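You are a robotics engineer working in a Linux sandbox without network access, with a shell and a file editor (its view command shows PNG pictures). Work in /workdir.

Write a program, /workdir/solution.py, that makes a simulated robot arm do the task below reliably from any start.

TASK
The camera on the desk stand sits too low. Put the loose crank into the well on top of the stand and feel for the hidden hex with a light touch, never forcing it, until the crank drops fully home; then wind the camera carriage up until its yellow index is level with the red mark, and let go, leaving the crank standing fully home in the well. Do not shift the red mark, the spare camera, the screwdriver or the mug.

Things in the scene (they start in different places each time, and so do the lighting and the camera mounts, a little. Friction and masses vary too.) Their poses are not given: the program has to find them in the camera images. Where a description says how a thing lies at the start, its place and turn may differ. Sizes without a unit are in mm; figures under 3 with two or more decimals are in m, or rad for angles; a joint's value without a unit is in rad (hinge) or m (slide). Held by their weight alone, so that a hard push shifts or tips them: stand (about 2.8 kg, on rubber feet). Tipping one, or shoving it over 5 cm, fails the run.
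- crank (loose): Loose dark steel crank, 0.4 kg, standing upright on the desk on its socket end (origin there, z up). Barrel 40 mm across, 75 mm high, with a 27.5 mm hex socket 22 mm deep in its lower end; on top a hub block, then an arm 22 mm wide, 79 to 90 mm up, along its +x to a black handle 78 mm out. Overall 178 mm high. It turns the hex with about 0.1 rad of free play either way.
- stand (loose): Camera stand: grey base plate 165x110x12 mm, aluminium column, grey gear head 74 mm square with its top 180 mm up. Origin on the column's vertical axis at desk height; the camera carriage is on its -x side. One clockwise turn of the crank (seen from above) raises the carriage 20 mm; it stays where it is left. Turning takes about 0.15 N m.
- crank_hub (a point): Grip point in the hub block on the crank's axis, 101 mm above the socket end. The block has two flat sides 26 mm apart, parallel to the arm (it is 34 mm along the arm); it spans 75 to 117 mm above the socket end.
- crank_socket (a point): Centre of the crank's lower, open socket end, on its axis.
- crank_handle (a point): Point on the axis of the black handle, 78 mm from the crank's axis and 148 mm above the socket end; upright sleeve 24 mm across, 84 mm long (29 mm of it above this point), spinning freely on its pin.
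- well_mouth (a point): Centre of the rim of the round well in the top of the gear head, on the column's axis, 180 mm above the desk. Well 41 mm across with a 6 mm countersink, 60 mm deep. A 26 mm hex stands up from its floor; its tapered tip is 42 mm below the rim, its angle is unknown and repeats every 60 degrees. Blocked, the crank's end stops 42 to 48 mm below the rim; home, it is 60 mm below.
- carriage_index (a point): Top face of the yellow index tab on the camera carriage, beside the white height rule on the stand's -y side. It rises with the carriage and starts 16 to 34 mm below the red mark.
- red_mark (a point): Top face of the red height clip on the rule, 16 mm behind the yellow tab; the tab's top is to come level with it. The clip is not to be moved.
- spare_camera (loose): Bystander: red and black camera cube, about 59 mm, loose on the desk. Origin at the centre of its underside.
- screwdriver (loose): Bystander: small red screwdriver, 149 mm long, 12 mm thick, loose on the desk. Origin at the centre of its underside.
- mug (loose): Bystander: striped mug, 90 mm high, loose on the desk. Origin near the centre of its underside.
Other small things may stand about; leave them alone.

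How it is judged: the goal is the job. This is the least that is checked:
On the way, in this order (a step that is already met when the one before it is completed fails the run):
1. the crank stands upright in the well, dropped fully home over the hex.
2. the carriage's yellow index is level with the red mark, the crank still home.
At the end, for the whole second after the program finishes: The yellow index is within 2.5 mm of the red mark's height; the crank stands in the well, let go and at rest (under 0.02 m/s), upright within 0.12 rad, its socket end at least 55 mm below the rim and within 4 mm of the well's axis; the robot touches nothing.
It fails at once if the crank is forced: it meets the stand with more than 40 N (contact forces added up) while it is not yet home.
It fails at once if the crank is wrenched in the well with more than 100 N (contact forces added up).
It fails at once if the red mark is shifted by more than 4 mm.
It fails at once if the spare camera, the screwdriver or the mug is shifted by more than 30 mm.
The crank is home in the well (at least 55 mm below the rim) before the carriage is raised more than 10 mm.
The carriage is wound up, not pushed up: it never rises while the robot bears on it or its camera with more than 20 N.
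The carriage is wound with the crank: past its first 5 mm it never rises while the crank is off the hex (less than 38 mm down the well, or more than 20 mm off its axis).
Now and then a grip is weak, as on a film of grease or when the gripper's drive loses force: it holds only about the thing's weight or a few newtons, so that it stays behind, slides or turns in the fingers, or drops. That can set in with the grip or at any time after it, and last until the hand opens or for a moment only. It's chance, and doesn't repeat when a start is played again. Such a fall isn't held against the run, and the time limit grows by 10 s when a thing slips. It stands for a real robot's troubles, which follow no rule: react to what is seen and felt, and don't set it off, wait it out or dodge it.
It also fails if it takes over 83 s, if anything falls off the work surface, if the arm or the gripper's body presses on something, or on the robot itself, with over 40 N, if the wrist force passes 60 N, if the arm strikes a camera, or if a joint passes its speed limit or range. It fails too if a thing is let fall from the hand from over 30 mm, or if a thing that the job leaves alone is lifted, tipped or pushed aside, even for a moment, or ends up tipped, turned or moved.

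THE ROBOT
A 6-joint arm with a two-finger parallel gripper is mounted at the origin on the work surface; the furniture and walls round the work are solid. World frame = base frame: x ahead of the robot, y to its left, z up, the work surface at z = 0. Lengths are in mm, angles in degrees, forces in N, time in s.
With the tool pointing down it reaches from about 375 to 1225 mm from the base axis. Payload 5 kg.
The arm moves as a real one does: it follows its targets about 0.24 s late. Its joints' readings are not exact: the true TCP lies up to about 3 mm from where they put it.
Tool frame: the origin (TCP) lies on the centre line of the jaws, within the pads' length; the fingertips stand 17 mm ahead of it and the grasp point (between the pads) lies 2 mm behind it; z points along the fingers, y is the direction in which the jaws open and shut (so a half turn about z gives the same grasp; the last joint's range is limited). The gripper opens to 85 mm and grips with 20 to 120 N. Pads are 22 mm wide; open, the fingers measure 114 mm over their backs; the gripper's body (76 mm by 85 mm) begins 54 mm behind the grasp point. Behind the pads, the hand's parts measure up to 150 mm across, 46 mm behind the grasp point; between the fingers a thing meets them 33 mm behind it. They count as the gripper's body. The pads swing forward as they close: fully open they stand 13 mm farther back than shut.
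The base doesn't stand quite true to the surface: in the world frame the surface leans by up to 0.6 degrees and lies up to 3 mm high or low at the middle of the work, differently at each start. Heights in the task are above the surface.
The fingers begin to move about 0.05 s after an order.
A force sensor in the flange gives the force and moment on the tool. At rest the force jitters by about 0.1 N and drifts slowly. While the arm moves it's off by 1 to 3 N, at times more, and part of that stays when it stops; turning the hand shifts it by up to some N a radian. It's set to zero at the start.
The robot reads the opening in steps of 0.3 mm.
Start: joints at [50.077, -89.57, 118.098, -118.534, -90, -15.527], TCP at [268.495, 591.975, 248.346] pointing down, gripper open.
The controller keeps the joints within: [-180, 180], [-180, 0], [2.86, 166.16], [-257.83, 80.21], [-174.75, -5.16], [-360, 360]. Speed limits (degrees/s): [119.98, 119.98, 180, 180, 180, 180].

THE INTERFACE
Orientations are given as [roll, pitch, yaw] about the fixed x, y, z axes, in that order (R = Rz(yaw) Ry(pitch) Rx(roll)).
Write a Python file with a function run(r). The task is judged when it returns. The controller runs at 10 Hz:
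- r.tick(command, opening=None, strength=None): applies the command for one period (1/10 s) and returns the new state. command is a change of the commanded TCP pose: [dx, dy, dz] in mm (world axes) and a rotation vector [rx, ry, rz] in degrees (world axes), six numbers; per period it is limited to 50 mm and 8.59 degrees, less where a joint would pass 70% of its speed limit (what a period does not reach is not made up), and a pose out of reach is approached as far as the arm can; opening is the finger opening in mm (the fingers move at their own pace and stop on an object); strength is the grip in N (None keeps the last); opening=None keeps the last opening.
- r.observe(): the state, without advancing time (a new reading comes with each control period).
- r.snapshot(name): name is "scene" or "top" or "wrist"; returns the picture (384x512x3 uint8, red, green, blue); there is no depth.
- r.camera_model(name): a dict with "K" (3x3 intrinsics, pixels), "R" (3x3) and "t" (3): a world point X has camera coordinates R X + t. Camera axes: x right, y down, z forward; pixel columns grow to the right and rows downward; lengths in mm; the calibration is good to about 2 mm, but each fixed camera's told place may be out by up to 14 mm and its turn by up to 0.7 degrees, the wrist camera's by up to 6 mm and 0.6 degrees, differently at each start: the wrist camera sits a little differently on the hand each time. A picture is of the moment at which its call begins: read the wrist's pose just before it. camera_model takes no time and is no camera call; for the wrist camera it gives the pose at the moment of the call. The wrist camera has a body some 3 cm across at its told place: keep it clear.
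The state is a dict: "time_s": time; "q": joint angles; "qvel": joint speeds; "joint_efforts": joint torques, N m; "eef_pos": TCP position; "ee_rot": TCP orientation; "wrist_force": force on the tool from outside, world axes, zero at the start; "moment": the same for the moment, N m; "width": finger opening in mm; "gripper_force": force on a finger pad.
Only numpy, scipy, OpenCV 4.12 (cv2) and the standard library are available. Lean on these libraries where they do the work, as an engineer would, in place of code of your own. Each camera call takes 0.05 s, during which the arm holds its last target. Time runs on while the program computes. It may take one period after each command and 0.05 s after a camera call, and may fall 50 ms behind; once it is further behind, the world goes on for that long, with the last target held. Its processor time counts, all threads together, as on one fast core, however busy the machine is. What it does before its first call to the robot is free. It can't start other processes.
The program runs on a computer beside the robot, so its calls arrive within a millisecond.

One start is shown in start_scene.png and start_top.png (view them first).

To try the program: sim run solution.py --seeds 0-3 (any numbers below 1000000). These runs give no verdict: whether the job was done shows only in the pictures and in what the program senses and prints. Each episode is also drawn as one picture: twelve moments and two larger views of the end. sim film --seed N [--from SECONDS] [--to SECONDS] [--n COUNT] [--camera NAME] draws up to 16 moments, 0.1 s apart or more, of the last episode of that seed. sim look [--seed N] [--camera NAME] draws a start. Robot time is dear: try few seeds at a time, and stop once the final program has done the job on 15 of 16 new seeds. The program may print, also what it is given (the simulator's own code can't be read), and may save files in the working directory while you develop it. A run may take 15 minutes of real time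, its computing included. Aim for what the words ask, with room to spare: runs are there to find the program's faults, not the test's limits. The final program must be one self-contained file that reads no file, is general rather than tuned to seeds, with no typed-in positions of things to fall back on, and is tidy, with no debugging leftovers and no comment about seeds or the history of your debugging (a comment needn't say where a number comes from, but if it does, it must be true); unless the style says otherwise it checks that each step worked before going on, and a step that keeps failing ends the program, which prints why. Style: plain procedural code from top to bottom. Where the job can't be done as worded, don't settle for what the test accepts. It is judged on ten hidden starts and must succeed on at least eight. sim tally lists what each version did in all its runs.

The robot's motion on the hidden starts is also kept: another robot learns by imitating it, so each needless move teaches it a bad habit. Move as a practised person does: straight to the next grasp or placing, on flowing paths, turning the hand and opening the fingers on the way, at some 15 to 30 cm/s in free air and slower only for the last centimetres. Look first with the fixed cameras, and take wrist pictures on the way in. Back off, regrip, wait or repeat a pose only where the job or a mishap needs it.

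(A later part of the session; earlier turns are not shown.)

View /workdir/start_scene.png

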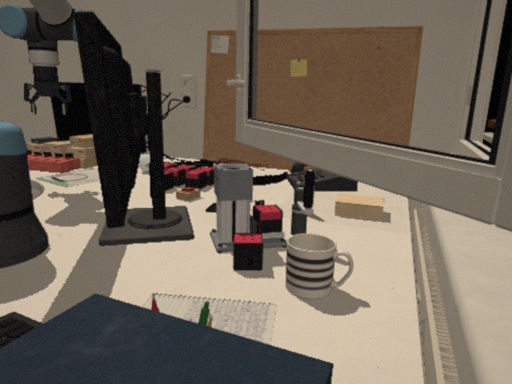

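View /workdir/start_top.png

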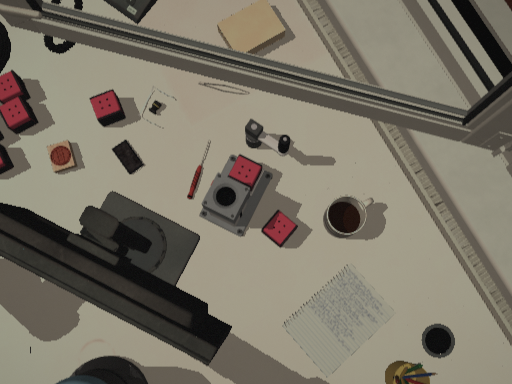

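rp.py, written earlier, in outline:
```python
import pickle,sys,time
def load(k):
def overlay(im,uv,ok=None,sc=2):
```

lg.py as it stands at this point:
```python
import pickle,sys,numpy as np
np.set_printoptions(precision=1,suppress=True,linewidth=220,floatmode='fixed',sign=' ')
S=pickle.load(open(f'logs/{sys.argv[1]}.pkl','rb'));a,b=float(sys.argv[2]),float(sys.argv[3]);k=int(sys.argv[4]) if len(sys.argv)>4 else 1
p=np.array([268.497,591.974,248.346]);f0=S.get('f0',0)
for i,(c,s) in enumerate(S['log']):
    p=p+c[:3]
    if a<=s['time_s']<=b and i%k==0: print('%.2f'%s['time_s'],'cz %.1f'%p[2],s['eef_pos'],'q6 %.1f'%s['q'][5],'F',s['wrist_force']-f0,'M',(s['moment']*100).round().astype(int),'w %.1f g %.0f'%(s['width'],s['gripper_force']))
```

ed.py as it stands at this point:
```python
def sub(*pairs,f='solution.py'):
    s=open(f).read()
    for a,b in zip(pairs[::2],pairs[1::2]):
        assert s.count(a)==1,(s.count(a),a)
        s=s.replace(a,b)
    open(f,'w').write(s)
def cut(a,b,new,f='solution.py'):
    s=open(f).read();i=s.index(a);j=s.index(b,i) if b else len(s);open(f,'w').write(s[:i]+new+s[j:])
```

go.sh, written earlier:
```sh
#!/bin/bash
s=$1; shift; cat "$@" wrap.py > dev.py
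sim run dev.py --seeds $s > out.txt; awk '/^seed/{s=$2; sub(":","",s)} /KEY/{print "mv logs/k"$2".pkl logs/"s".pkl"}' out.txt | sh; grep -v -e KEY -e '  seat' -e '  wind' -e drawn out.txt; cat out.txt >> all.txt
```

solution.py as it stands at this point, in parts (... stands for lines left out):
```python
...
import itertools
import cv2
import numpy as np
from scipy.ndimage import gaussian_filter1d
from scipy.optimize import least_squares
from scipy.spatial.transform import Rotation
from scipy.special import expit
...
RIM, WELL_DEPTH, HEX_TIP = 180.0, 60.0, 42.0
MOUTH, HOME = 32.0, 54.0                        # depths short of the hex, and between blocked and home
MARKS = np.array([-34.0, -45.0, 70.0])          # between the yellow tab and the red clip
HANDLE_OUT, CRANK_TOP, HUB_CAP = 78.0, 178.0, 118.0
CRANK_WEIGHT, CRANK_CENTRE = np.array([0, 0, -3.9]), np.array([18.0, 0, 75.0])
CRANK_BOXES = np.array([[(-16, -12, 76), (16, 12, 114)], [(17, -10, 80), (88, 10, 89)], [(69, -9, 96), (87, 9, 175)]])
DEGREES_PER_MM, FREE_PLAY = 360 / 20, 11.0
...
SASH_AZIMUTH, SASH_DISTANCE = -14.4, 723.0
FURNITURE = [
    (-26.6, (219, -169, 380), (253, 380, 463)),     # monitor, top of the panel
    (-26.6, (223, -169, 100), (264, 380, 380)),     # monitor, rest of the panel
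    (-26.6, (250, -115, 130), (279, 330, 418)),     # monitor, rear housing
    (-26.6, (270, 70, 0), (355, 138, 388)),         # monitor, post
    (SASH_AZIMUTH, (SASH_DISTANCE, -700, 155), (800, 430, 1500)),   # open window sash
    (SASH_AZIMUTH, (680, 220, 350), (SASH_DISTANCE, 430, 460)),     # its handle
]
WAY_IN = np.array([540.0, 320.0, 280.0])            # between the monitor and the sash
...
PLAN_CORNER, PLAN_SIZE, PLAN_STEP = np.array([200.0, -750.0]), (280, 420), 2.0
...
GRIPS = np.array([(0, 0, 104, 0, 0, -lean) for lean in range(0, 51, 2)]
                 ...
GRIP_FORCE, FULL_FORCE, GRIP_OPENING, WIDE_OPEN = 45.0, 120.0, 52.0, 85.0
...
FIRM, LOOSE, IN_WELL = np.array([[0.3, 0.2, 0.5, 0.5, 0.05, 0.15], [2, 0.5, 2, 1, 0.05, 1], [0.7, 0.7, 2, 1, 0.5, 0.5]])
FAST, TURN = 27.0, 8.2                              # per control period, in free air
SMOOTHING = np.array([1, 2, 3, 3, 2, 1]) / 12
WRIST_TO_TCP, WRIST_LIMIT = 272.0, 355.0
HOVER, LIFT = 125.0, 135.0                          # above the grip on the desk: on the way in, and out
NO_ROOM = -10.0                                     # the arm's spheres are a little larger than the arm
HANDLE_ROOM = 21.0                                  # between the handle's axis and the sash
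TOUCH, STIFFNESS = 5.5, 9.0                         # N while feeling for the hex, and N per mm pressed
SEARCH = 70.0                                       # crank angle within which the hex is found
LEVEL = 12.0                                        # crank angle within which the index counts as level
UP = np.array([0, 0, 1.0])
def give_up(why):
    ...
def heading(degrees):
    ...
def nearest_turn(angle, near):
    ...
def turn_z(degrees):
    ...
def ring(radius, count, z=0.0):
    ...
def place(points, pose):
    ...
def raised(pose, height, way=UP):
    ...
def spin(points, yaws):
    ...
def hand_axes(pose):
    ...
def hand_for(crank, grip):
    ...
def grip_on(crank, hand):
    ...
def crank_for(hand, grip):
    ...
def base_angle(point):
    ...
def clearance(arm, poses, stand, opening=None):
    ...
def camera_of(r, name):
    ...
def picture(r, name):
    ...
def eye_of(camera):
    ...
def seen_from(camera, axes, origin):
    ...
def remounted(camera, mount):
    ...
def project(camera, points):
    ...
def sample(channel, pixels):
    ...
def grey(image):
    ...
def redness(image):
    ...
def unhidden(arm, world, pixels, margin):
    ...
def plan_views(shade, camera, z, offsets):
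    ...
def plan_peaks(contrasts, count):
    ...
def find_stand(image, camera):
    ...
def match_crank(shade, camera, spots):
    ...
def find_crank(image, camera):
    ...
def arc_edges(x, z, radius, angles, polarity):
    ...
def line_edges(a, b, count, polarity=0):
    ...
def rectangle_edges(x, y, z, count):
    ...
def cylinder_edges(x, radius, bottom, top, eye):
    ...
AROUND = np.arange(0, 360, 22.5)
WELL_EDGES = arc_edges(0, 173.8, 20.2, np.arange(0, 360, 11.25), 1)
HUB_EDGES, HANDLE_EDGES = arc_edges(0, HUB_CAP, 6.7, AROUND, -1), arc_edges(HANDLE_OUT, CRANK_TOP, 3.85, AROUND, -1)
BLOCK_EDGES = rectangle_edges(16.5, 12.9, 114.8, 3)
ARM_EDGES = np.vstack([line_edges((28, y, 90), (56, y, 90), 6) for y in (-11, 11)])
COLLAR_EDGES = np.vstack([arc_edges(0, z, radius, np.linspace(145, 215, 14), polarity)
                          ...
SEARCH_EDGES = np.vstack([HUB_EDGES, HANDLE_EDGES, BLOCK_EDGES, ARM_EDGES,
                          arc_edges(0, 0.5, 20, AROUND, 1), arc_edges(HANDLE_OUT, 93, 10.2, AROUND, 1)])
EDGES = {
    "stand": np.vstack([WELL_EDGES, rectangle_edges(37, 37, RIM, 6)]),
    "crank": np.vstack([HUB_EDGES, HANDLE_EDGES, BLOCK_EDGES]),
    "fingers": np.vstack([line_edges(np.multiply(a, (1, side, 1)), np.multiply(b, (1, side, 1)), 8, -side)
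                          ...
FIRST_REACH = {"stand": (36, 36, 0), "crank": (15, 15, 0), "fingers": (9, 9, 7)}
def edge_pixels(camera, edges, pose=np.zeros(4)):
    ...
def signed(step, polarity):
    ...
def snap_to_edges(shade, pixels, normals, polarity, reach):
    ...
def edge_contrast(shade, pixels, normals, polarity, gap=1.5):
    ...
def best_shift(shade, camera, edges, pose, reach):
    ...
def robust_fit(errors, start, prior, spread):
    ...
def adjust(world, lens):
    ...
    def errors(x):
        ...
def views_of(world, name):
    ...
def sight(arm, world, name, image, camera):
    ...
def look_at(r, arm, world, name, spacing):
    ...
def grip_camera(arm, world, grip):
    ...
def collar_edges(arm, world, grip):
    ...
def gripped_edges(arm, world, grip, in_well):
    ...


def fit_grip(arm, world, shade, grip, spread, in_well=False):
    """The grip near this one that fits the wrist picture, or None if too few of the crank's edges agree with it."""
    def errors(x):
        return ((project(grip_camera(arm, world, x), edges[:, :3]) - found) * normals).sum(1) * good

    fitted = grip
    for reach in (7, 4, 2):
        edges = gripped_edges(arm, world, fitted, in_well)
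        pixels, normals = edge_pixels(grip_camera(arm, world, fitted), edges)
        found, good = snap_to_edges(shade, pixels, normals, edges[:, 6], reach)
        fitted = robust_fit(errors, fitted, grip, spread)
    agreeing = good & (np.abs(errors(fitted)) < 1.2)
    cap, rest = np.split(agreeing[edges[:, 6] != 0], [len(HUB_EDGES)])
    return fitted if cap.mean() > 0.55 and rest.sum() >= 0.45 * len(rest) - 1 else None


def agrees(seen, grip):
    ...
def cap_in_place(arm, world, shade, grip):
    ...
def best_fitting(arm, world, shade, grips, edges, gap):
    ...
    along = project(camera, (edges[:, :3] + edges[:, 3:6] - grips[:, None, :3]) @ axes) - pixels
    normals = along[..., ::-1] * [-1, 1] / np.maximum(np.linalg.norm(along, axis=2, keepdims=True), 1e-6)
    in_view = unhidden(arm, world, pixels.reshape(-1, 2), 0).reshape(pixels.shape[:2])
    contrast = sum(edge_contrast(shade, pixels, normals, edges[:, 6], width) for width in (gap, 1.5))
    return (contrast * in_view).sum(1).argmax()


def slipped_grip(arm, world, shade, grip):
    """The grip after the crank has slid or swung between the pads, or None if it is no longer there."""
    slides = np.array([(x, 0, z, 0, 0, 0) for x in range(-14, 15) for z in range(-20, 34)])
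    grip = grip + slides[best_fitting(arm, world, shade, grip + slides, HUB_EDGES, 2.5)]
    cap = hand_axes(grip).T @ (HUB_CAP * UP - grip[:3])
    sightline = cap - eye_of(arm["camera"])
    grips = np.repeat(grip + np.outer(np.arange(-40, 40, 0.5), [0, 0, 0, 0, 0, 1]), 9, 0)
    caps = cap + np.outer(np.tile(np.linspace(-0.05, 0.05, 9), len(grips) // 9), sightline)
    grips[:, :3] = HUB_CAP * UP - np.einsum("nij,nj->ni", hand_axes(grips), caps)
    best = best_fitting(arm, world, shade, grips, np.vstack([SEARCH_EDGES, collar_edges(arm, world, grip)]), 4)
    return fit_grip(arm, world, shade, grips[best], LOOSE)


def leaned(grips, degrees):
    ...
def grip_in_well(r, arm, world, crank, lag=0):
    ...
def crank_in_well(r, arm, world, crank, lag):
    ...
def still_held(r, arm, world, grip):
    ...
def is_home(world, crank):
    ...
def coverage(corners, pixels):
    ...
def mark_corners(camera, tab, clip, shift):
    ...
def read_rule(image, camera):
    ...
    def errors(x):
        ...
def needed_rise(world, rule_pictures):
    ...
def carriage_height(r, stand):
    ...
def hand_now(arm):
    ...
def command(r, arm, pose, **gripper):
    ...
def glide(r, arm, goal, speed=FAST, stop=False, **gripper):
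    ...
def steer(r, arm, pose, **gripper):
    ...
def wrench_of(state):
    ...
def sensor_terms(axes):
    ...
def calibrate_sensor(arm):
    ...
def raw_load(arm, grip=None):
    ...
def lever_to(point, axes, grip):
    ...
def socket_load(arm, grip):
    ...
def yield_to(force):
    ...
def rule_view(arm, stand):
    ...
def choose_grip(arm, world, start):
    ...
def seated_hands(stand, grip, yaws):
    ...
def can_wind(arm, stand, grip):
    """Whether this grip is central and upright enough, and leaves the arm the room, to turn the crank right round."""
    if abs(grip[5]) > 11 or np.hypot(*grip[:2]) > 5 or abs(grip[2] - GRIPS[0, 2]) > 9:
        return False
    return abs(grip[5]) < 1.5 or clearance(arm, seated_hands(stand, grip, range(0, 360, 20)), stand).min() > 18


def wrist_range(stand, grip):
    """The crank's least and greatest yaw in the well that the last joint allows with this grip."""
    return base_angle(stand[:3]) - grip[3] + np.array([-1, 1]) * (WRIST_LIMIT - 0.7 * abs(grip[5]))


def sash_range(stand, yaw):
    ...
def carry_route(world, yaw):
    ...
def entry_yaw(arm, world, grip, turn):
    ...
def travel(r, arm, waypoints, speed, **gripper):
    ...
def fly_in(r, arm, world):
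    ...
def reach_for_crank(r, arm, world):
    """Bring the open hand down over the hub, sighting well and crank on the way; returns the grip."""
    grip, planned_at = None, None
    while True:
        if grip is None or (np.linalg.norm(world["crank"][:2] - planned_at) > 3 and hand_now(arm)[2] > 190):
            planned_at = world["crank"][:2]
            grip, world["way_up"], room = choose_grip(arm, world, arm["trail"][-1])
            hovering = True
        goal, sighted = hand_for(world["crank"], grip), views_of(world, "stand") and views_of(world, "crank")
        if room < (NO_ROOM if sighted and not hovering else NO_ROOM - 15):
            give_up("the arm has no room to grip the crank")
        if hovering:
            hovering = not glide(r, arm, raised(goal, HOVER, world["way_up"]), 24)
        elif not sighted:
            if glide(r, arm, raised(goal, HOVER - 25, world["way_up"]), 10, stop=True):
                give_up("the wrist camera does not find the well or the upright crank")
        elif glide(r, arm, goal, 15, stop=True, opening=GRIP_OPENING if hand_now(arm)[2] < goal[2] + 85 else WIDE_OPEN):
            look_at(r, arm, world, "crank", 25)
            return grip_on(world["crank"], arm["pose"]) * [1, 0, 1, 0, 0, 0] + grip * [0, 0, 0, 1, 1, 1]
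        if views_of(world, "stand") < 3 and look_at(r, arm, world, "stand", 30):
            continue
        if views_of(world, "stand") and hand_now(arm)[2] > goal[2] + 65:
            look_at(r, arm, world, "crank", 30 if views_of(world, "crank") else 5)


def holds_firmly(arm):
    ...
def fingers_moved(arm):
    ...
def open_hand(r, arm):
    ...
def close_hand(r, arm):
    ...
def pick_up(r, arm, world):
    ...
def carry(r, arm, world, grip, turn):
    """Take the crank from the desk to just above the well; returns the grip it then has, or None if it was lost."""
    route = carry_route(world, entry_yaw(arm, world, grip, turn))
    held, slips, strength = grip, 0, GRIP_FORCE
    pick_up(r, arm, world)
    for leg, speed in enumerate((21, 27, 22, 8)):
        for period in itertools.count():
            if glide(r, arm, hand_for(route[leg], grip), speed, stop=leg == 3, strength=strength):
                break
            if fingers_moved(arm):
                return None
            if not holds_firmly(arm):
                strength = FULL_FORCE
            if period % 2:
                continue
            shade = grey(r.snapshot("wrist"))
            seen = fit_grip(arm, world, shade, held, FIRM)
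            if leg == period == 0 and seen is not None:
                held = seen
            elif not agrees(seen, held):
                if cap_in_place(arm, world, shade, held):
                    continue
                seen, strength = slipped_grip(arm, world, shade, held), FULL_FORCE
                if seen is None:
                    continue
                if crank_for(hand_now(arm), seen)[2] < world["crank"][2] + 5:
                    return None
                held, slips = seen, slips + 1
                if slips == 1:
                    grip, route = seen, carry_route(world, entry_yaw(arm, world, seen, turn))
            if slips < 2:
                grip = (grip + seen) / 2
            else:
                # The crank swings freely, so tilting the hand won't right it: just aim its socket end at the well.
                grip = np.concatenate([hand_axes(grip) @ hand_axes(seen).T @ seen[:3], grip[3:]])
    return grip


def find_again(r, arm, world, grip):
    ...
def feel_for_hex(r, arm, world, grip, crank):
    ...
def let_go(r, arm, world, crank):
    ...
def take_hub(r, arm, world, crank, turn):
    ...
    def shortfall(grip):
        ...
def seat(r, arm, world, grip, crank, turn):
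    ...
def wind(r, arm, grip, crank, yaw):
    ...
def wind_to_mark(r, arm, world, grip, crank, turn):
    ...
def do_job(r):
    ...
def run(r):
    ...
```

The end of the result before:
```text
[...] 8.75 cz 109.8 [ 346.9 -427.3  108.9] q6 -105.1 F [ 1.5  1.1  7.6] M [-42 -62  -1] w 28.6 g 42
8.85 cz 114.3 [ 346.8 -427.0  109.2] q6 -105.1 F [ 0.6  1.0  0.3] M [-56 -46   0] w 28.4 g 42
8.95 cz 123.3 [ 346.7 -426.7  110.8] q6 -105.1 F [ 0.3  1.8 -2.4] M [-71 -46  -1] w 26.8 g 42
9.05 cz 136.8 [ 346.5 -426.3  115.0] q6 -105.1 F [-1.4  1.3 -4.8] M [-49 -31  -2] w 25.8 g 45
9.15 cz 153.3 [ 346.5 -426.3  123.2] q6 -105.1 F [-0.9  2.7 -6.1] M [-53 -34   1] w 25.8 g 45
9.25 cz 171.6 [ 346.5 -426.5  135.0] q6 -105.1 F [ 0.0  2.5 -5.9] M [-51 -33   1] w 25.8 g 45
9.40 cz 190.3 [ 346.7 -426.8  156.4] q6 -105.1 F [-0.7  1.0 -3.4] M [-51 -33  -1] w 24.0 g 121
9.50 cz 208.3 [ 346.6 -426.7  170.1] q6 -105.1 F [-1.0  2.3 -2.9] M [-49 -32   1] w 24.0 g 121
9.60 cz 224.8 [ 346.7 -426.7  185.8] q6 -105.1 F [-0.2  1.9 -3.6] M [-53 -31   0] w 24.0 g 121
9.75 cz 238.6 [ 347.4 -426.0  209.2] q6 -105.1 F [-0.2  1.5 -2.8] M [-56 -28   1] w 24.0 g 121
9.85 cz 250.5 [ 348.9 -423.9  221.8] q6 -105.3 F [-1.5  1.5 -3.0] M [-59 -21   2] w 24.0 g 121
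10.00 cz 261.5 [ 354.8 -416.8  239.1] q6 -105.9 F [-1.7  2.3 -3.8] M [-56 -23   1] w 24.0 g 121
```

```bash
cd /workdir && cat > z25.py <<'E'
from rp import *
ims=[]
for k,g0 in ((601,[0,0,104,0,0,0]),(602,[0,0,104,0,0,0]),(603,[0,0,104,0,0,-18])):
    S=load(k);arm,w=S['arm'],S['world'];n=0
    for nm,im,cam,s in S['pics']:
        if nm!='wrist' or s['width']>40 or n>7: continue
        arm['state']=s;n+=1
        sh=grey(im);G=np.array([np.array(g0,float)+[0,y,z,0,ro,0] for y in np.arange(-2,2.1,.5) for z in(-1,0,1,2) for ro in np.arange(-6,14,.5)])
        b=best_fitting(arm,w,sh,G,SEARCH_EDGES,1.5);print(k,G[b],end=' ')
        g=fit_grip(arm,w,sh,G[b],np.array([.5,1,1,1,2,.3]))
        if n in(1,5):
            e=gripped_edges(arm,w,G[b],False);ims.append(overlay(im,project(grip_camera(arm,w,G[b]),e[:,:3]),sc=2)[100:768,200:850])
cv2.imwrite('pics/m.png',np.vstack([np.hstack(ims[0::2]),np.hstack(ims[1::2])])[:,:,::-1])
E
python z25.py; python lg.py 602 7 11.5; python lg.py 503 8 9 2
```

View /workdir/pics/m.png

```text
601 [  0.   -0.5 105.    0.    2.5   0. ] fit 9.25 [  0.37   0.27 105.97  -0.58   2.27  -0.53] 1.0 0.71 25.8 45
601 [  0.   -0.5 106.    0.    2.    0. ] fit 9.60 [  0.29   0.35 106.2   -0.68   1.85  -0.41] 1.0 0.79 24.0 121
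601 [  0.    0.  106.    0.    2.5   0. ] fit 9.85 [  0.29   0.39 106.24  -0.63   1.92  -0.43] 1.0 0.79 24.0 121
601 [  0.    0.  106.    0.    2.5   0. ] fit 10.10 [  0.33   0.42 106.21  -0.61   1.98  -0.47] 1.0 0.77 24.0 121
601 [  0.    0.  106.    0.    2.5   0. ] fit 10.35 [  0.44   0.47 106.18  -0.24   2.42  -0.59] 1.0 0.85 24.0 121
601 [  0.   -0.5 106.    0.    2.    0. ] fit 10.60 [  0.24   0.3  106.15  -0.71   1.83  -0.39] 1.0 0.79 24.0 122
601 [  0.    0.5 106.    0.    3.    0. ] fit 10.85 [  0.35   0.48 106.17  -0.51   2.17  -0.5 ] 1.0 0.71 24.0 122
601 [  0.    0.  106.    0.    2.5   0. ] fit 11.20 [  0.17   0.39 106.1   -0.7    1.96  -0.31] 1.0 0.8 24.0 122
602 [  0.    0.  104.    0.    8.5   0. ] fit 8.25 [  0.26  -0.04 104.42  -0.02   8.3   -0.54] 1.0 0.98 27.9 42
602 [  0.    0.5 105.    0.    7.    0. ] fit 8.60 [  0.28   0.42 104.79   0.11   7.22  -0.41] 1.0 0.98 25.3 118
602 [  0.    0.5 105.    0.    7.    0. ] fit 8.85 [  0.29   0.44 104.82   0.13   7.24  -0.44] 1.0 0.98 25.3 118
602 [  0.    0.5 105.    0.    7.    0. ] fit 9.10 [  0.3    0.43 104.86   0.15   7.27  -0.46] 1.0 0.98 25.3 118
602 [  0.    0.5 105.    0.    7.    0. ] fit 9.35 [  0.31   0.42 104.86   0.18   7.28  -0.47] 1.0 0.98 25.3 118
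602 [  0.    0.5 105.    0.    7.    0. ] fit 9.60 [  0.28   0.43 104.87   0.15   7.28  -0.45] 1.0 0.96 25.3 118
602 [  0.    0.5 105.    0.    7.    0. ] fit 9.85 [  0.2    0.38 104.79   0.01   7.11  -0.37] 1.0 0.89 25.3 118
602 [  0.   0. 105.   0.   7.   0.] fit 10.10 [  0.3    0.43 104.83   0.11   7.24  -0.46] 1.0 0.98 25.3 118
603 [  0.   0. 105.   0.   7. -18.] fit 8.05 [ -1.32  -0.07 106.9    0.18   7.   -18.47] 1.0 1.0 26.8 44
603 [  0.    0.5 106.    0.    6.5 -18. ] fit 8.40 [ -1.38   0.3  107.24   0.07   6.23 -18.54] 1.0 0.98 24.5 119
603 [  0.    0.5 106.    0.    6.5 -18. ] fit 8.65 [ -1.39   0.33 107.23   0.04   6.24 -18.54] 1.0 0.98 24.5 119
603 [  0.    0.5 105.    0.    6.5 -18. ] fit 8.90 [ -1.4    0.31 107.2    0.02   6.22 -18.59] 1.0 1.0 24.5 119
603 [  0.    0.5 106.    0.    6.5 -18. ] fit 9.25 [ -1.43   0.34 107.21   0.06   6.34 -18.61] 1.0 0.95 24.5 119
603 [  0.    0.5 105.    0.    6.5 -18. ] fit 9.50 [ -1.4    0.28 107.21   0.05   6.24 -18.69] 1.0 0.98 24.5 119
603 [  0.    0.5 105.    0.    6.5 -18. ] fit 9.85 [ -1.41   0.28 107.22  -0.02   6.17 -18.66] 1.0 0.98 24.5 119
603 [  0.    0.5 105.    0.    6.5 -18. ] fit 10.10 [ -1.44   0.32 107.2    0.01   6.24 -18.52] 1.0 0.86 24.5 119
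7.00 cz 106.6 [ 387.4 -397.9  113.8] q6 -109.6 F [ 0.4 -0.4  1.0] M [-24 -30  -1] w 52.1 g 0
7.10 cz 106.6 [ 387.4 -397.8  109.9] q6 -109.6 F [-0.0 -0.2  0.3] M [-23 -26   0] w 52.1 g 0
7.20 cz 106.6 [ 387.4 -397.8  108.0] q6 -109.6 F [ 1.1 -0.0  0.8] M [-25 -28  -2] w 52.1 g 0
7.35 cz 106.6 [ 387.5 -397.9  107.0] q6 -109.6 F [ 0.1  0.3  0.2] M [-24 -27   0] w 46.2 g 0
7.45 cz 106.6 [ 387.5 -397.9  106.7] q6 -109.6 F [-0.2 -0.1 -0.0] M [-26 -25   2] w 31.2 g 0
7.55 cz 106.6 [ 387.8 -398.5  107.2] q6 -109.6 F [ 1.6 -0.4  7.2] M [-41 -77  -2] w 28.4 g 43
7.65 cz 106.6 [ 387.9 -398.5  107.2] q6 -109.6 F [ 1.6 -0.3  7.4] M [-37 -70  -2] w 28.4 g 42
7.75 cz 108.1 [ 387.9 -398.5  107.2] q6 -109.6 F [ 1.6 -0.5  6.7] M [-43 -76  -2] w 28.4 g 42
7.85 cz 112.6 [ 387.7 -398.2  107.4] q6 -109.6 F [ 0.8 -0.3  0.0] M [-52 -60   0] w 28.1 g 42
7.95 cz 121.6 [ 387.3 -397.6  108.8] q6 -109.6 F [-0.4  0.8 -5.1] M [-42 -40   1] w 27.9 g 42
8.05 cz 135.1 [ 387.3 -397.5  113.2] q6 -109.6 F [-0.6  1.5 -4.8] M [-42 -41   1] w 27.9 g 42
8.15 cz 151.6 [ 387.3 -397.6  121.4] q6 -109.6 F [-0.7  0.1 -3.7] M [-43 -42   0] w 27.9 g 42
8.25 cz 169.8 [ 387.4 -397.7  133.2] q6 -109.6 F [-0.3 -0.4 -4.5] M [-44 -41   1] w 27.9 g 42
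8.40 cz 188.6 [ 387.6 -398.0  154.6] q6 -109.6 F [-0.5  0.1 -5.5] M [-48 -40   1] w 25.3 g 118
8.50 cz 206.6 [ 387.5 -397.9  168.3] q6 -109.6 F [ 0.7 -0.2 -6.1] M [-44 -41  -1] w 25.3 g 118
8.60 cz 222.8 [ 387.5 -397.9  184.1] q6 -109.5 F [ 1.3 -2.0 -4.3] M [-46 -41  -3] w 25.3 g 118
8.75 cz 236.0 [ 388.1 -397.1  207.4] q6 -109.4 F [ 0.8  0.1 -3.7] M [-47 -37   0] w 25.3 g 118
8.85 cz 246.3 [ 389.3 -394.7  219.6] q6 -109.2 F [-1.4 -0.7 -5.2] M [-52 -30   3] w 25.3 g 118
9.00 cz 255.1 [ 394.0 -386.2  235.9] q6 -108.5 F [-0.7 -0.4 -3.6] M [-54 -29   2] w 25.3 g 118
9.10 cz 263.3 [ 399.0 -377.2  244.1] q6 -107.7 F [-0.3  0.1 -3.9] M [-58 -25   2] w 25.3 g 118
9.25 cz 272.0 [ 410.5 -357.0  255.6] q6 -105.8 F [-0.2 -0.0 -4.8] M [-41 -27   0] w 25.3 g 118
9.35 cz 280.7 [ 419.0 -342.1  262.3] q6 -104.3 F [-0.1 -2.5 -4.4] M [-45 -20   3] w 25.3 g 118
9.50 cz 289.4 [ 433.9 -315.9  273.1] q6 -101.7 F [-0.3 -0.5 -3.8] M [-26 -21   0] w 25.3 g 118
9.60 cz 298.1 [ 443.3 -299.0  279.7] q6 -99.9 F [-0.1 -0.2 -4.2] M [-32 -13   1] w 25.3 g 118
9.75 cz 306.1 [ 458.8 -271.8  290.4] q6 -96.8 F [ 0.7  1.4 -5.6] M [-13 -16   0] w 25.3 g 118
9.85 cz 312.7 [ 468.0 -255.3  296.8] q6 -94.9 F [-0.8 -1.1 -3.4] M [-17  -7   0] w 25.3 g 118
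10.00 cz 316.8 [ 481.9 -230.4  306.2] q6 -91.9 F [-1.5  0.4 -5.6] M [-4 -7  0] w 25.3 g 118
10.10 cz 318.5 [ 489.8 -216.2  310.7] q6 -90.2 F [-1.1 -1.7 -5.3] M [-11   2   2] w 25.3 g 118
10.25 cz 318.2 [ 501.4 -195.3  315.5] q6 -87.6 F [-0.7 -0.4 -4.9] M [-1  1  0] w 25.3 g 118
10.35 cz 316.9 [ 508.5 -182.7  316.8] q6 -86.0 F [-0.7 -1.7 -3.7] M [-9  6 -1] w 25.3 g 118
10.45 cz 314.9 [ 516.6 -168.3  317.0] q6 -84.2 F [-0.5 -0.8 -5.2] M [-5  5  0] w 25.3 g 118
10.60 cz 312.5 [ 528.9 -146.4  315.7] q6 -81.4 F [-1.1 -0.7 -5.2] M [ 4  0  0] w 25.3 g 118
10.70 cz 309.7 [ 535.4 -134.7  314.4] q6 -80.2 F [-0.8  0.1 -5.2] M [ 2  1  1] w 25.3 g 118
10.85 cz 306.9 [ 543.2 -120.4  311.4] q6 -80.0 F [ 0.3  1.0 -3.2] M [ 6  0 -1] w 25.3 g 118
10.95 cz 304.8 [ 546.5 -114.4  309.6] q6 -81.4 F [12.3 -8.5 -9.2] M [-337 -406  -18] w 23.7 g 130
11.05 cz 303.3 [ 548.5 -110.2  307.1] q6 -85.0 F [-0.5 -0.1  1.1] M [-1  4  0] w 29.7 g 0
11.15 cz 302.5 [ 549.8 -107.7  305.3] q6 -90.4 F [ 0.4  1.6  1.0] M [-10   9   0] w 44.6 g 0
11.25 cz 302.0 [ 550.4 -106.1  303.7] q6 -96.8 F [ 0.0  0.3  1.0] M [-25  11  -1] w 51.9 g 0
11.35 cz 301.8 [ 550.8 -105.2  302.7] q6 -102.7 F [-0.9 -0.5  0.1] M [-35  14   1] w 52.1 g 0
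11.45 cz 301.7 [ 551.1 -104.6  302.1] q6 -107.3 F [-1.0 -0.5  0.3] M [-43  13   1] w 52.1 g 0
Traceback (most recent call last):
  File "/workdir/lg.py", line 3, in <module>
    S=pickle.load(open(f'logs/{sys.argv[1]}.pkl','rb'));a,b=float(sys.argv[2]),float(sys.argv[3]);k=int(sys.argv[4]) if len(sys.argv)>4 else 1
                  ~~~~^^^^^^^^^^^^^^^^^^^^^^^^^^^^^^^^
FileNotFoundError: [Errno 2] No such file or directory: 'logs/503.pkl'
```

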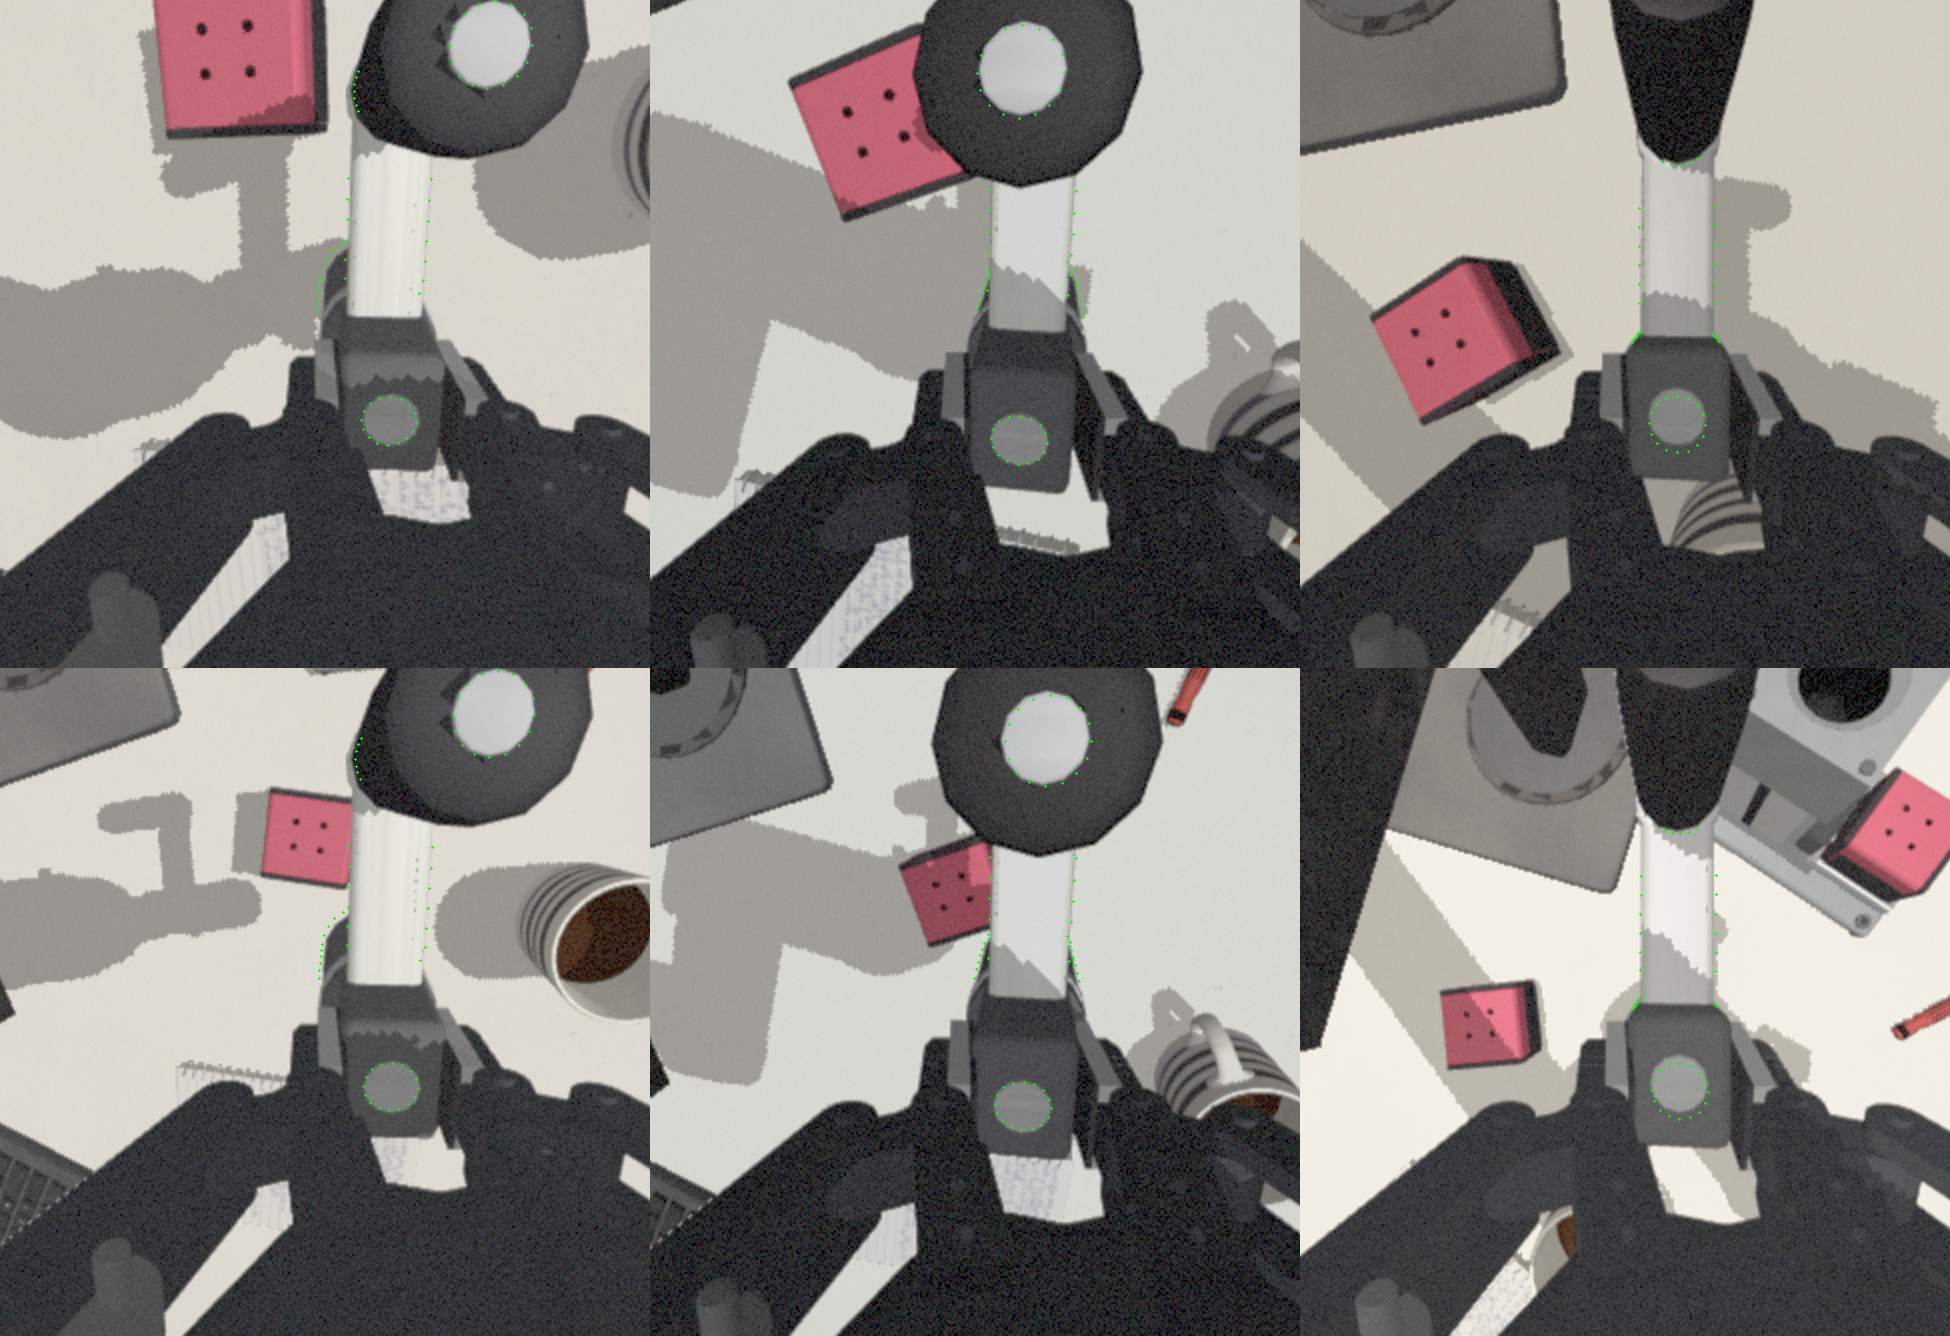

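```bash
cd /workdir && python - <<'E'
from ed import *
f='devsol.py'
sub('''as well; the crank lines up with the pads as it is lifted.''','''as well.''',
'''room[best] < 4 and''','''room[best] < 0 and''',
'''    """Crank poses from the desk to just above the well, each followed by the hand's extra roll."""''',
'''    """Crank poses from the desk to just above the well, each with a flag: whether the hand keeps its first roll."""''',
'''[[*start, world["roll"]],
                     [*(mouth''','''[[*start, 1], [*(mouth''',
'''def carrying(waypoint, grip):
    return hand_for(waypoint, grip) + [0, 0, 0, 0, waypoint[4], 0]''',
'''def carrying(world, waypoint, grip):
    return hand_for(waypoint, grip) + [0, 0, 0, 0, waypoint[4] * (world["roll"] - grip[4]), 0]''',
'''    hands = [[carrying(pose, grip) for pose in route] + seated_hands(stand, grip, np.linspace(yaw, yaw - SEARCH, 4))
             for route, yaw in zip(routes, yaws)]''',
'''    hands = [[carrying(world, waypoint, grip) for waypoint in route]
             + seated_hands(stand, grip, np.linspace(yaw, yaw - SEARCH, 4)) for route, yaw in zip(routes, yaws)]''',
'''carrying(route[leg], grip)''','''carrying(world, route[leg], grip)''',
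'''grip * [0, 0, 0, 1, 0, 1]''','''grip * [0, 0, 0, 1, 1, 1]''',
'''    held, slips, strength = grip, 0, GRIP_FORCE
''','''    held, slips, strength = grip, 0, FULL_FORCE if world["roll"] else GRIP_FORCE
''',
'''            seen = fit_grip(arm, world, shade, held, FIRM)
            if leg == period == 0 and seen is not None:
                held = seen
''','''            seen = fit_grip(arm, world, shade, lined_up(arm, world, shade, held), FIRM)
            if leg == period == 0 and seen is not None:
                held = seen
                if world["roll"]:
                    grip, route = seen, carry_route(world, entry_yaw(arm, world, seen, turn))
''',
'''    fitted = grip
    for reach in (7, 4, 2):''','''    fitted, spread = grip, spread + [0, 0, 0, 0, 0.2 * abs(grip[4]), 0]
    for reach in (7, 4, 2):''',
'''def slipped_grip(arm, world, shade, grip):
''','''def lined_up(arm, world, shade, grip):
    """The grip, with as much of its roll as is left: a crank taken askew partly lines up with the pads."""
    if abs(grip[4]) < 1:
        return grip
    grips = grip - [(0, 0, z, 0, roll, 0) for z in range(-3, 2) for roll in np.linspace(0, grip[4], 29)]
    return grips[best_fitting(arm, world, shade, grips, SEARCH_EDGES, 1.5)]


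def slipped_grip(arm, world, shade, grip):
''',
'''    slides = np.array([(x, 0, z, 0, 0, 0) for''','''    slides = np.array([(x, 0, z, 0, -grip[4], 0) for''',
'''    if abs(grip[5]) > 11 or np.hypot''','''    if abs(grip[4]) > 2.5 or abs(grip[5]) > 11 or np.hypot''',
'''0.7 * abs(grip[5]))''','''0.7 * np.hypot(*grip[4:]))''',
f=f)
E
./go.sh 601-603 devsol.py post.py; grep -e fit -e seed out.txt
```

```text
seed 601: ran (35.65 s)
  peaks (forces smoothed over 0.04 s; joint_speed as a share of its limit): {'wrist_N': 14.42, 'joint_speed': 0.57}
  printed:
    grip [-11.27   0.   115.96 180.   -10.   -26.  ] [0. 0. 1.] 16 [ 321.12 -440.14  115.96  218.    -10.    -26.  ]
    grip [-11.27   0.   115.96 180.   -10.   -26.  ] [0. 0. 1.] 16 [ 321.12 -440.14  115.96  218.    -10.    -26.  ]
    grip [  0.   0. 104.   0.  10.   0.] [0. 0. 1.] 12 [ 349.85 -427.14  104.     38.     10.      0.  ]
    grip [  0.   0. 104.   0.  10.   0.] [0. 0. 1.] 11 [ 346.7  -426.27  107.97   37.13   10.      0.  ]
    [-1.35  1.73 -0.49 -0.04  0.24  0.45] [ 521.76 -222.29    1.39  140.82] [ 346.17 -426.38    5.09   37.17] [3, 5, 1] [  0.2    0.   103.23   0.    10.     0.  ]
    21.6 21.4 21.4 21.2 21.2 room 11 entry 77 76 37 False
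    room 10 entry 73 71 37 True
    let go 24.2 [  -0.04   -0.95  120.   -341.31]
    The carriage had 21.3 mm to go; the scene camera saw it rise 20.8 mm.
    done 25.4
    LEVEL [75.96 75.99] 0.03
    LEVEL [75.48 75.97] 0.49
seed 602: ran (36.0 s)
  peaks (forces smoothed over 0.04 s; joint_speed as a share of its limit): {'wrist_N': 13.29, 'joint_speed': 0.45}
  printed:
    grip [  0.   0. 104.   0.  10.   0.] [0. 0. 1.] 17 [ 378.  -405.2  104.    48.    10.     0. ]
    grip [  0.   0. 104.   0.  10.   0.] [0. 0. 1.] 17 [ 378.  -405.2  104.    48.    10.     0. ]
    grip [  0.   0. 104.   0.  10.   0.] [0. 0. 1.] 19 [ 386.47 -397.01  104.     48.     10.      0.  ]
    [ 3.31 -2.29  2.28  0.2   0.4   0.39] [ 550.42 -107.8     1.2   139.03] [ 387.25 -397.65    2.97   47.44] [3, 5, 1] [ -0.02   0.   103.6    0.    10.     0.  ]
    19.5 19.5 19.5 19.0 18.8 room 28 entry 59 50 47 False
    room 28 entry 51 48 47 False
    let go 18.2 [  0.15  -0.18 120.    24.67]
    let go 24.7 [   0.1    -0.56  120.   -329.49]
    The carriage had 19.2 mm to go; the scene camera saw it rise 19.0 mm.
    done 25.85
    LEVEL [74.82 74.62] -0.2
    LEVEL [74.45 74.73] 0.28
seed 603: ran (35.65 s)
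  peaks (forces smoothed over 0.04 s; joint_speed as a share of its limit): {'wrist_N': 23.81, 'joint_speed': 0.45}
  printed:
    grip [  0.   0. 104.   0.  14. -24.] [0. 0. 1.] 1 [ 348.  -324.8  104.    56.    14.   -24. ]
    grip [  0.   0. 104.   0.  14. -24.] [0. 0. 1.] 1 [ 348.  -324.8  104.    56.    14.   -24. ]
    grip [  0.   0. 104.   0.  14. -18.] [0. 0. 1.] 4 [ 350.35 -346.57  104.     56.     14.    -18.  ]
    [ 1.22 -3.07  3.09  0.41  0.06  0.27] [ 496.84 -139.09    0.73  135.49] [ 351.6  -347.84   -0.62   56.97] [3, 4, 1] [  0.   0. 104.   0.  14. -18.]
    21.8 21.5 21.6 21.7 21.5 room 7 entry 104 96 57 False
    room 7 entry 96 93 57 False
    let go 17.2 [ -0.04   0.03 120.    75.42]
    let go 24.6 [   0.5     0.94  120.   -321.04]
    The carriage had 21.6 mm to go; the scene camera saw it rise 21.3 mm.
    done 25.7
    LEVEL [77.89 77.97] 0.08
    LEVEL [77.88 78.3 ] 0.41
3 run
seed 601: ran (35.65 s)
    fit 9.25 [  0.15   0.37 106.    -0.44   2.23  -0.26] 1.0 0.69 24.0 121
    fit 9.60 [  0.28   0.42 106.15  -0.64   1.98  -0.39] 1.0 0.78 24.0 121
    fit 9.85 [  0.25   0.35 106.2   -0.66   1.88  -0.39] 1.0 0.79 24.0 121
    fit 10.10 [  0.25   0.33 106.18  -0.69   1.85  -0.39] 1.0 0.8 24.0 121
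    fit 10.45 [  0.33   0.47 106.1   -0.23   2.49  -0.47] 1.0 0.81 24.0 122
    fit 10.70 [  0.21   0.23 106.15  -0.71   1.79  -0.36] 1.0 0.79 24.0 122
    fit 11.05 [  0.19   0.36 106.1   -0.72   1.9   -0.32] 1.0 0.8 24.0 122
    fit 11.30 [  0.3    0.47 106.09  -0.56   2.15  -0.42] 1.0 0.71 24.0 122
    fit 11.55 [  0.25   0.44 106.09  -0.6    2.1   -0.37] 1.0 0.73 24.0 122
    fit 11.80 [  0.2    0.34 106.09  -0.69   1.93  -0.33] 1.0 0.81 24.0 122
    fit 24.25 [  0.98   0.05 107.16  -5.5    2.3   -0.43] 1.0 1.0 51.9 0
seed 602: ran (36.0 s)
    fit 8.25 [  0.17   0.37 104.72   0.15   7.23  -0.32] 1.0 0.98 25.3 118
    fit 8.60 [  0.28   0.41 104.79   0.12   7.23  -0.42] 1.0 0.98 25.3 118
    fit 8.85 [  0.29   0.42 104.8    0.11   7.22  -0.43] 1.0 0.98 25.3 118
    fit 9.10 [  0.28   0.43 104.84   0.18   7.29  -0.44] 1.0 1.0 25.3 118
    fit 9.35 [  0.3    0.42 104.84   0.17   7.28  -0.47] 1.0 0.98 25.3 118
    fit 9.60 [  0.26   0.43 104.84   0.15   7.28  -0.43] 1.0 0.96 25.3 118
    fit 9.85 [  0.25   0.41 104.8    0.09   7.2   -0.42] 1.0 0.91 25.3 118
    fit 10.10 [  0.3    0.43 104.82   0.11   7.24  -0.47] 1.0 0.98 25.3 118
    fit 10.45 [  0.3    0.43 104.82   0.08   7.2   -0.47] 1.0 0.98 25.3 118
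    fit 10.70 [  0.3    0.43 104.86   0.1    7.22  -0.46] 1.0 0.96 25.3 118
    fit 10.95 [  0.24   0.43 104.85   0.08   7.2   -0.41] 1.0 0.96 25.3 118
    fit 11.20 [  0.24   0.43 104.84   0.09   7.22  -0.4 ] 1.0 0.98 25.3 118
    fit 18.25 [  0.04   0.28 104.87   0.04   7.36  -0.43] 1.0 1.0 51.9 0
    fit 24.70 [ -0.    -0.2  104.47  -3.18   0.01  -0.09] 1.0 1.0 51.9 0
seed 603: ran (35.65 s)
    fit 8.05 [ -1.36   0.28 107.12   0.07   6.28 -18.34] 1.0 0.98 24.5 119
    fit 8.40 [ -1.41   0.29 107.26   0.07   6.24 -18.5 ] 1.0 0.98 24.5 119
    fit 8.65 [ -1.41   0.32 107.26   0.03   6.23 -18.51] 1.0 0.98 24.5 119
    fit 8.90 [ -1.43   0.3  107.22   0.03   6.23 -18.54] 1.0 0.98 24.5 119
    fit 9.25 [ -1.44   0.31 107.23  -0.     6.23 -18.54] 1.0 0.98 24.5 120
    fit 9.50 [ -1.45   0.28 107.22  -0.06   6.16 -18.53] 1.0 0.98 24.5 120
    fit 9.85 [ -1.44   0.3  107.21   0.02   6.27 -18.55] 1.0 0.93 24.5 119
    fit 10.10 [ -1.44   0.27 107.21  -0.02   6.19 -18.51] 1.0 0.88 24.5 119
    fit 10.35 [ -1.46   0.23 107.21   0.     6.19 -18.45] 1.0 0.81 24.5 119
    fit 10.60 [ -1.43   0.28 107.19  -0.02   6.2  -18.49] 1.0 0.81 24.5 119
    fit 17.20 [ -1.63   0.48 108.12   0.57   6.22 -18.68] 1.0 0.97 51.9 0
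    fit 24.55 [ -0.11   0.35 104.45  -2.95  -0.82  -0.09] 0.94 0.97 51.9 0
seed 601 drawn, picture: /workdir/pics/film_132_601.png
seed 602 drawn, picture: /workdir/pics/film_132_602.png
seed 603 drawn, picture: /workdir/pics/film_132_603.png
```

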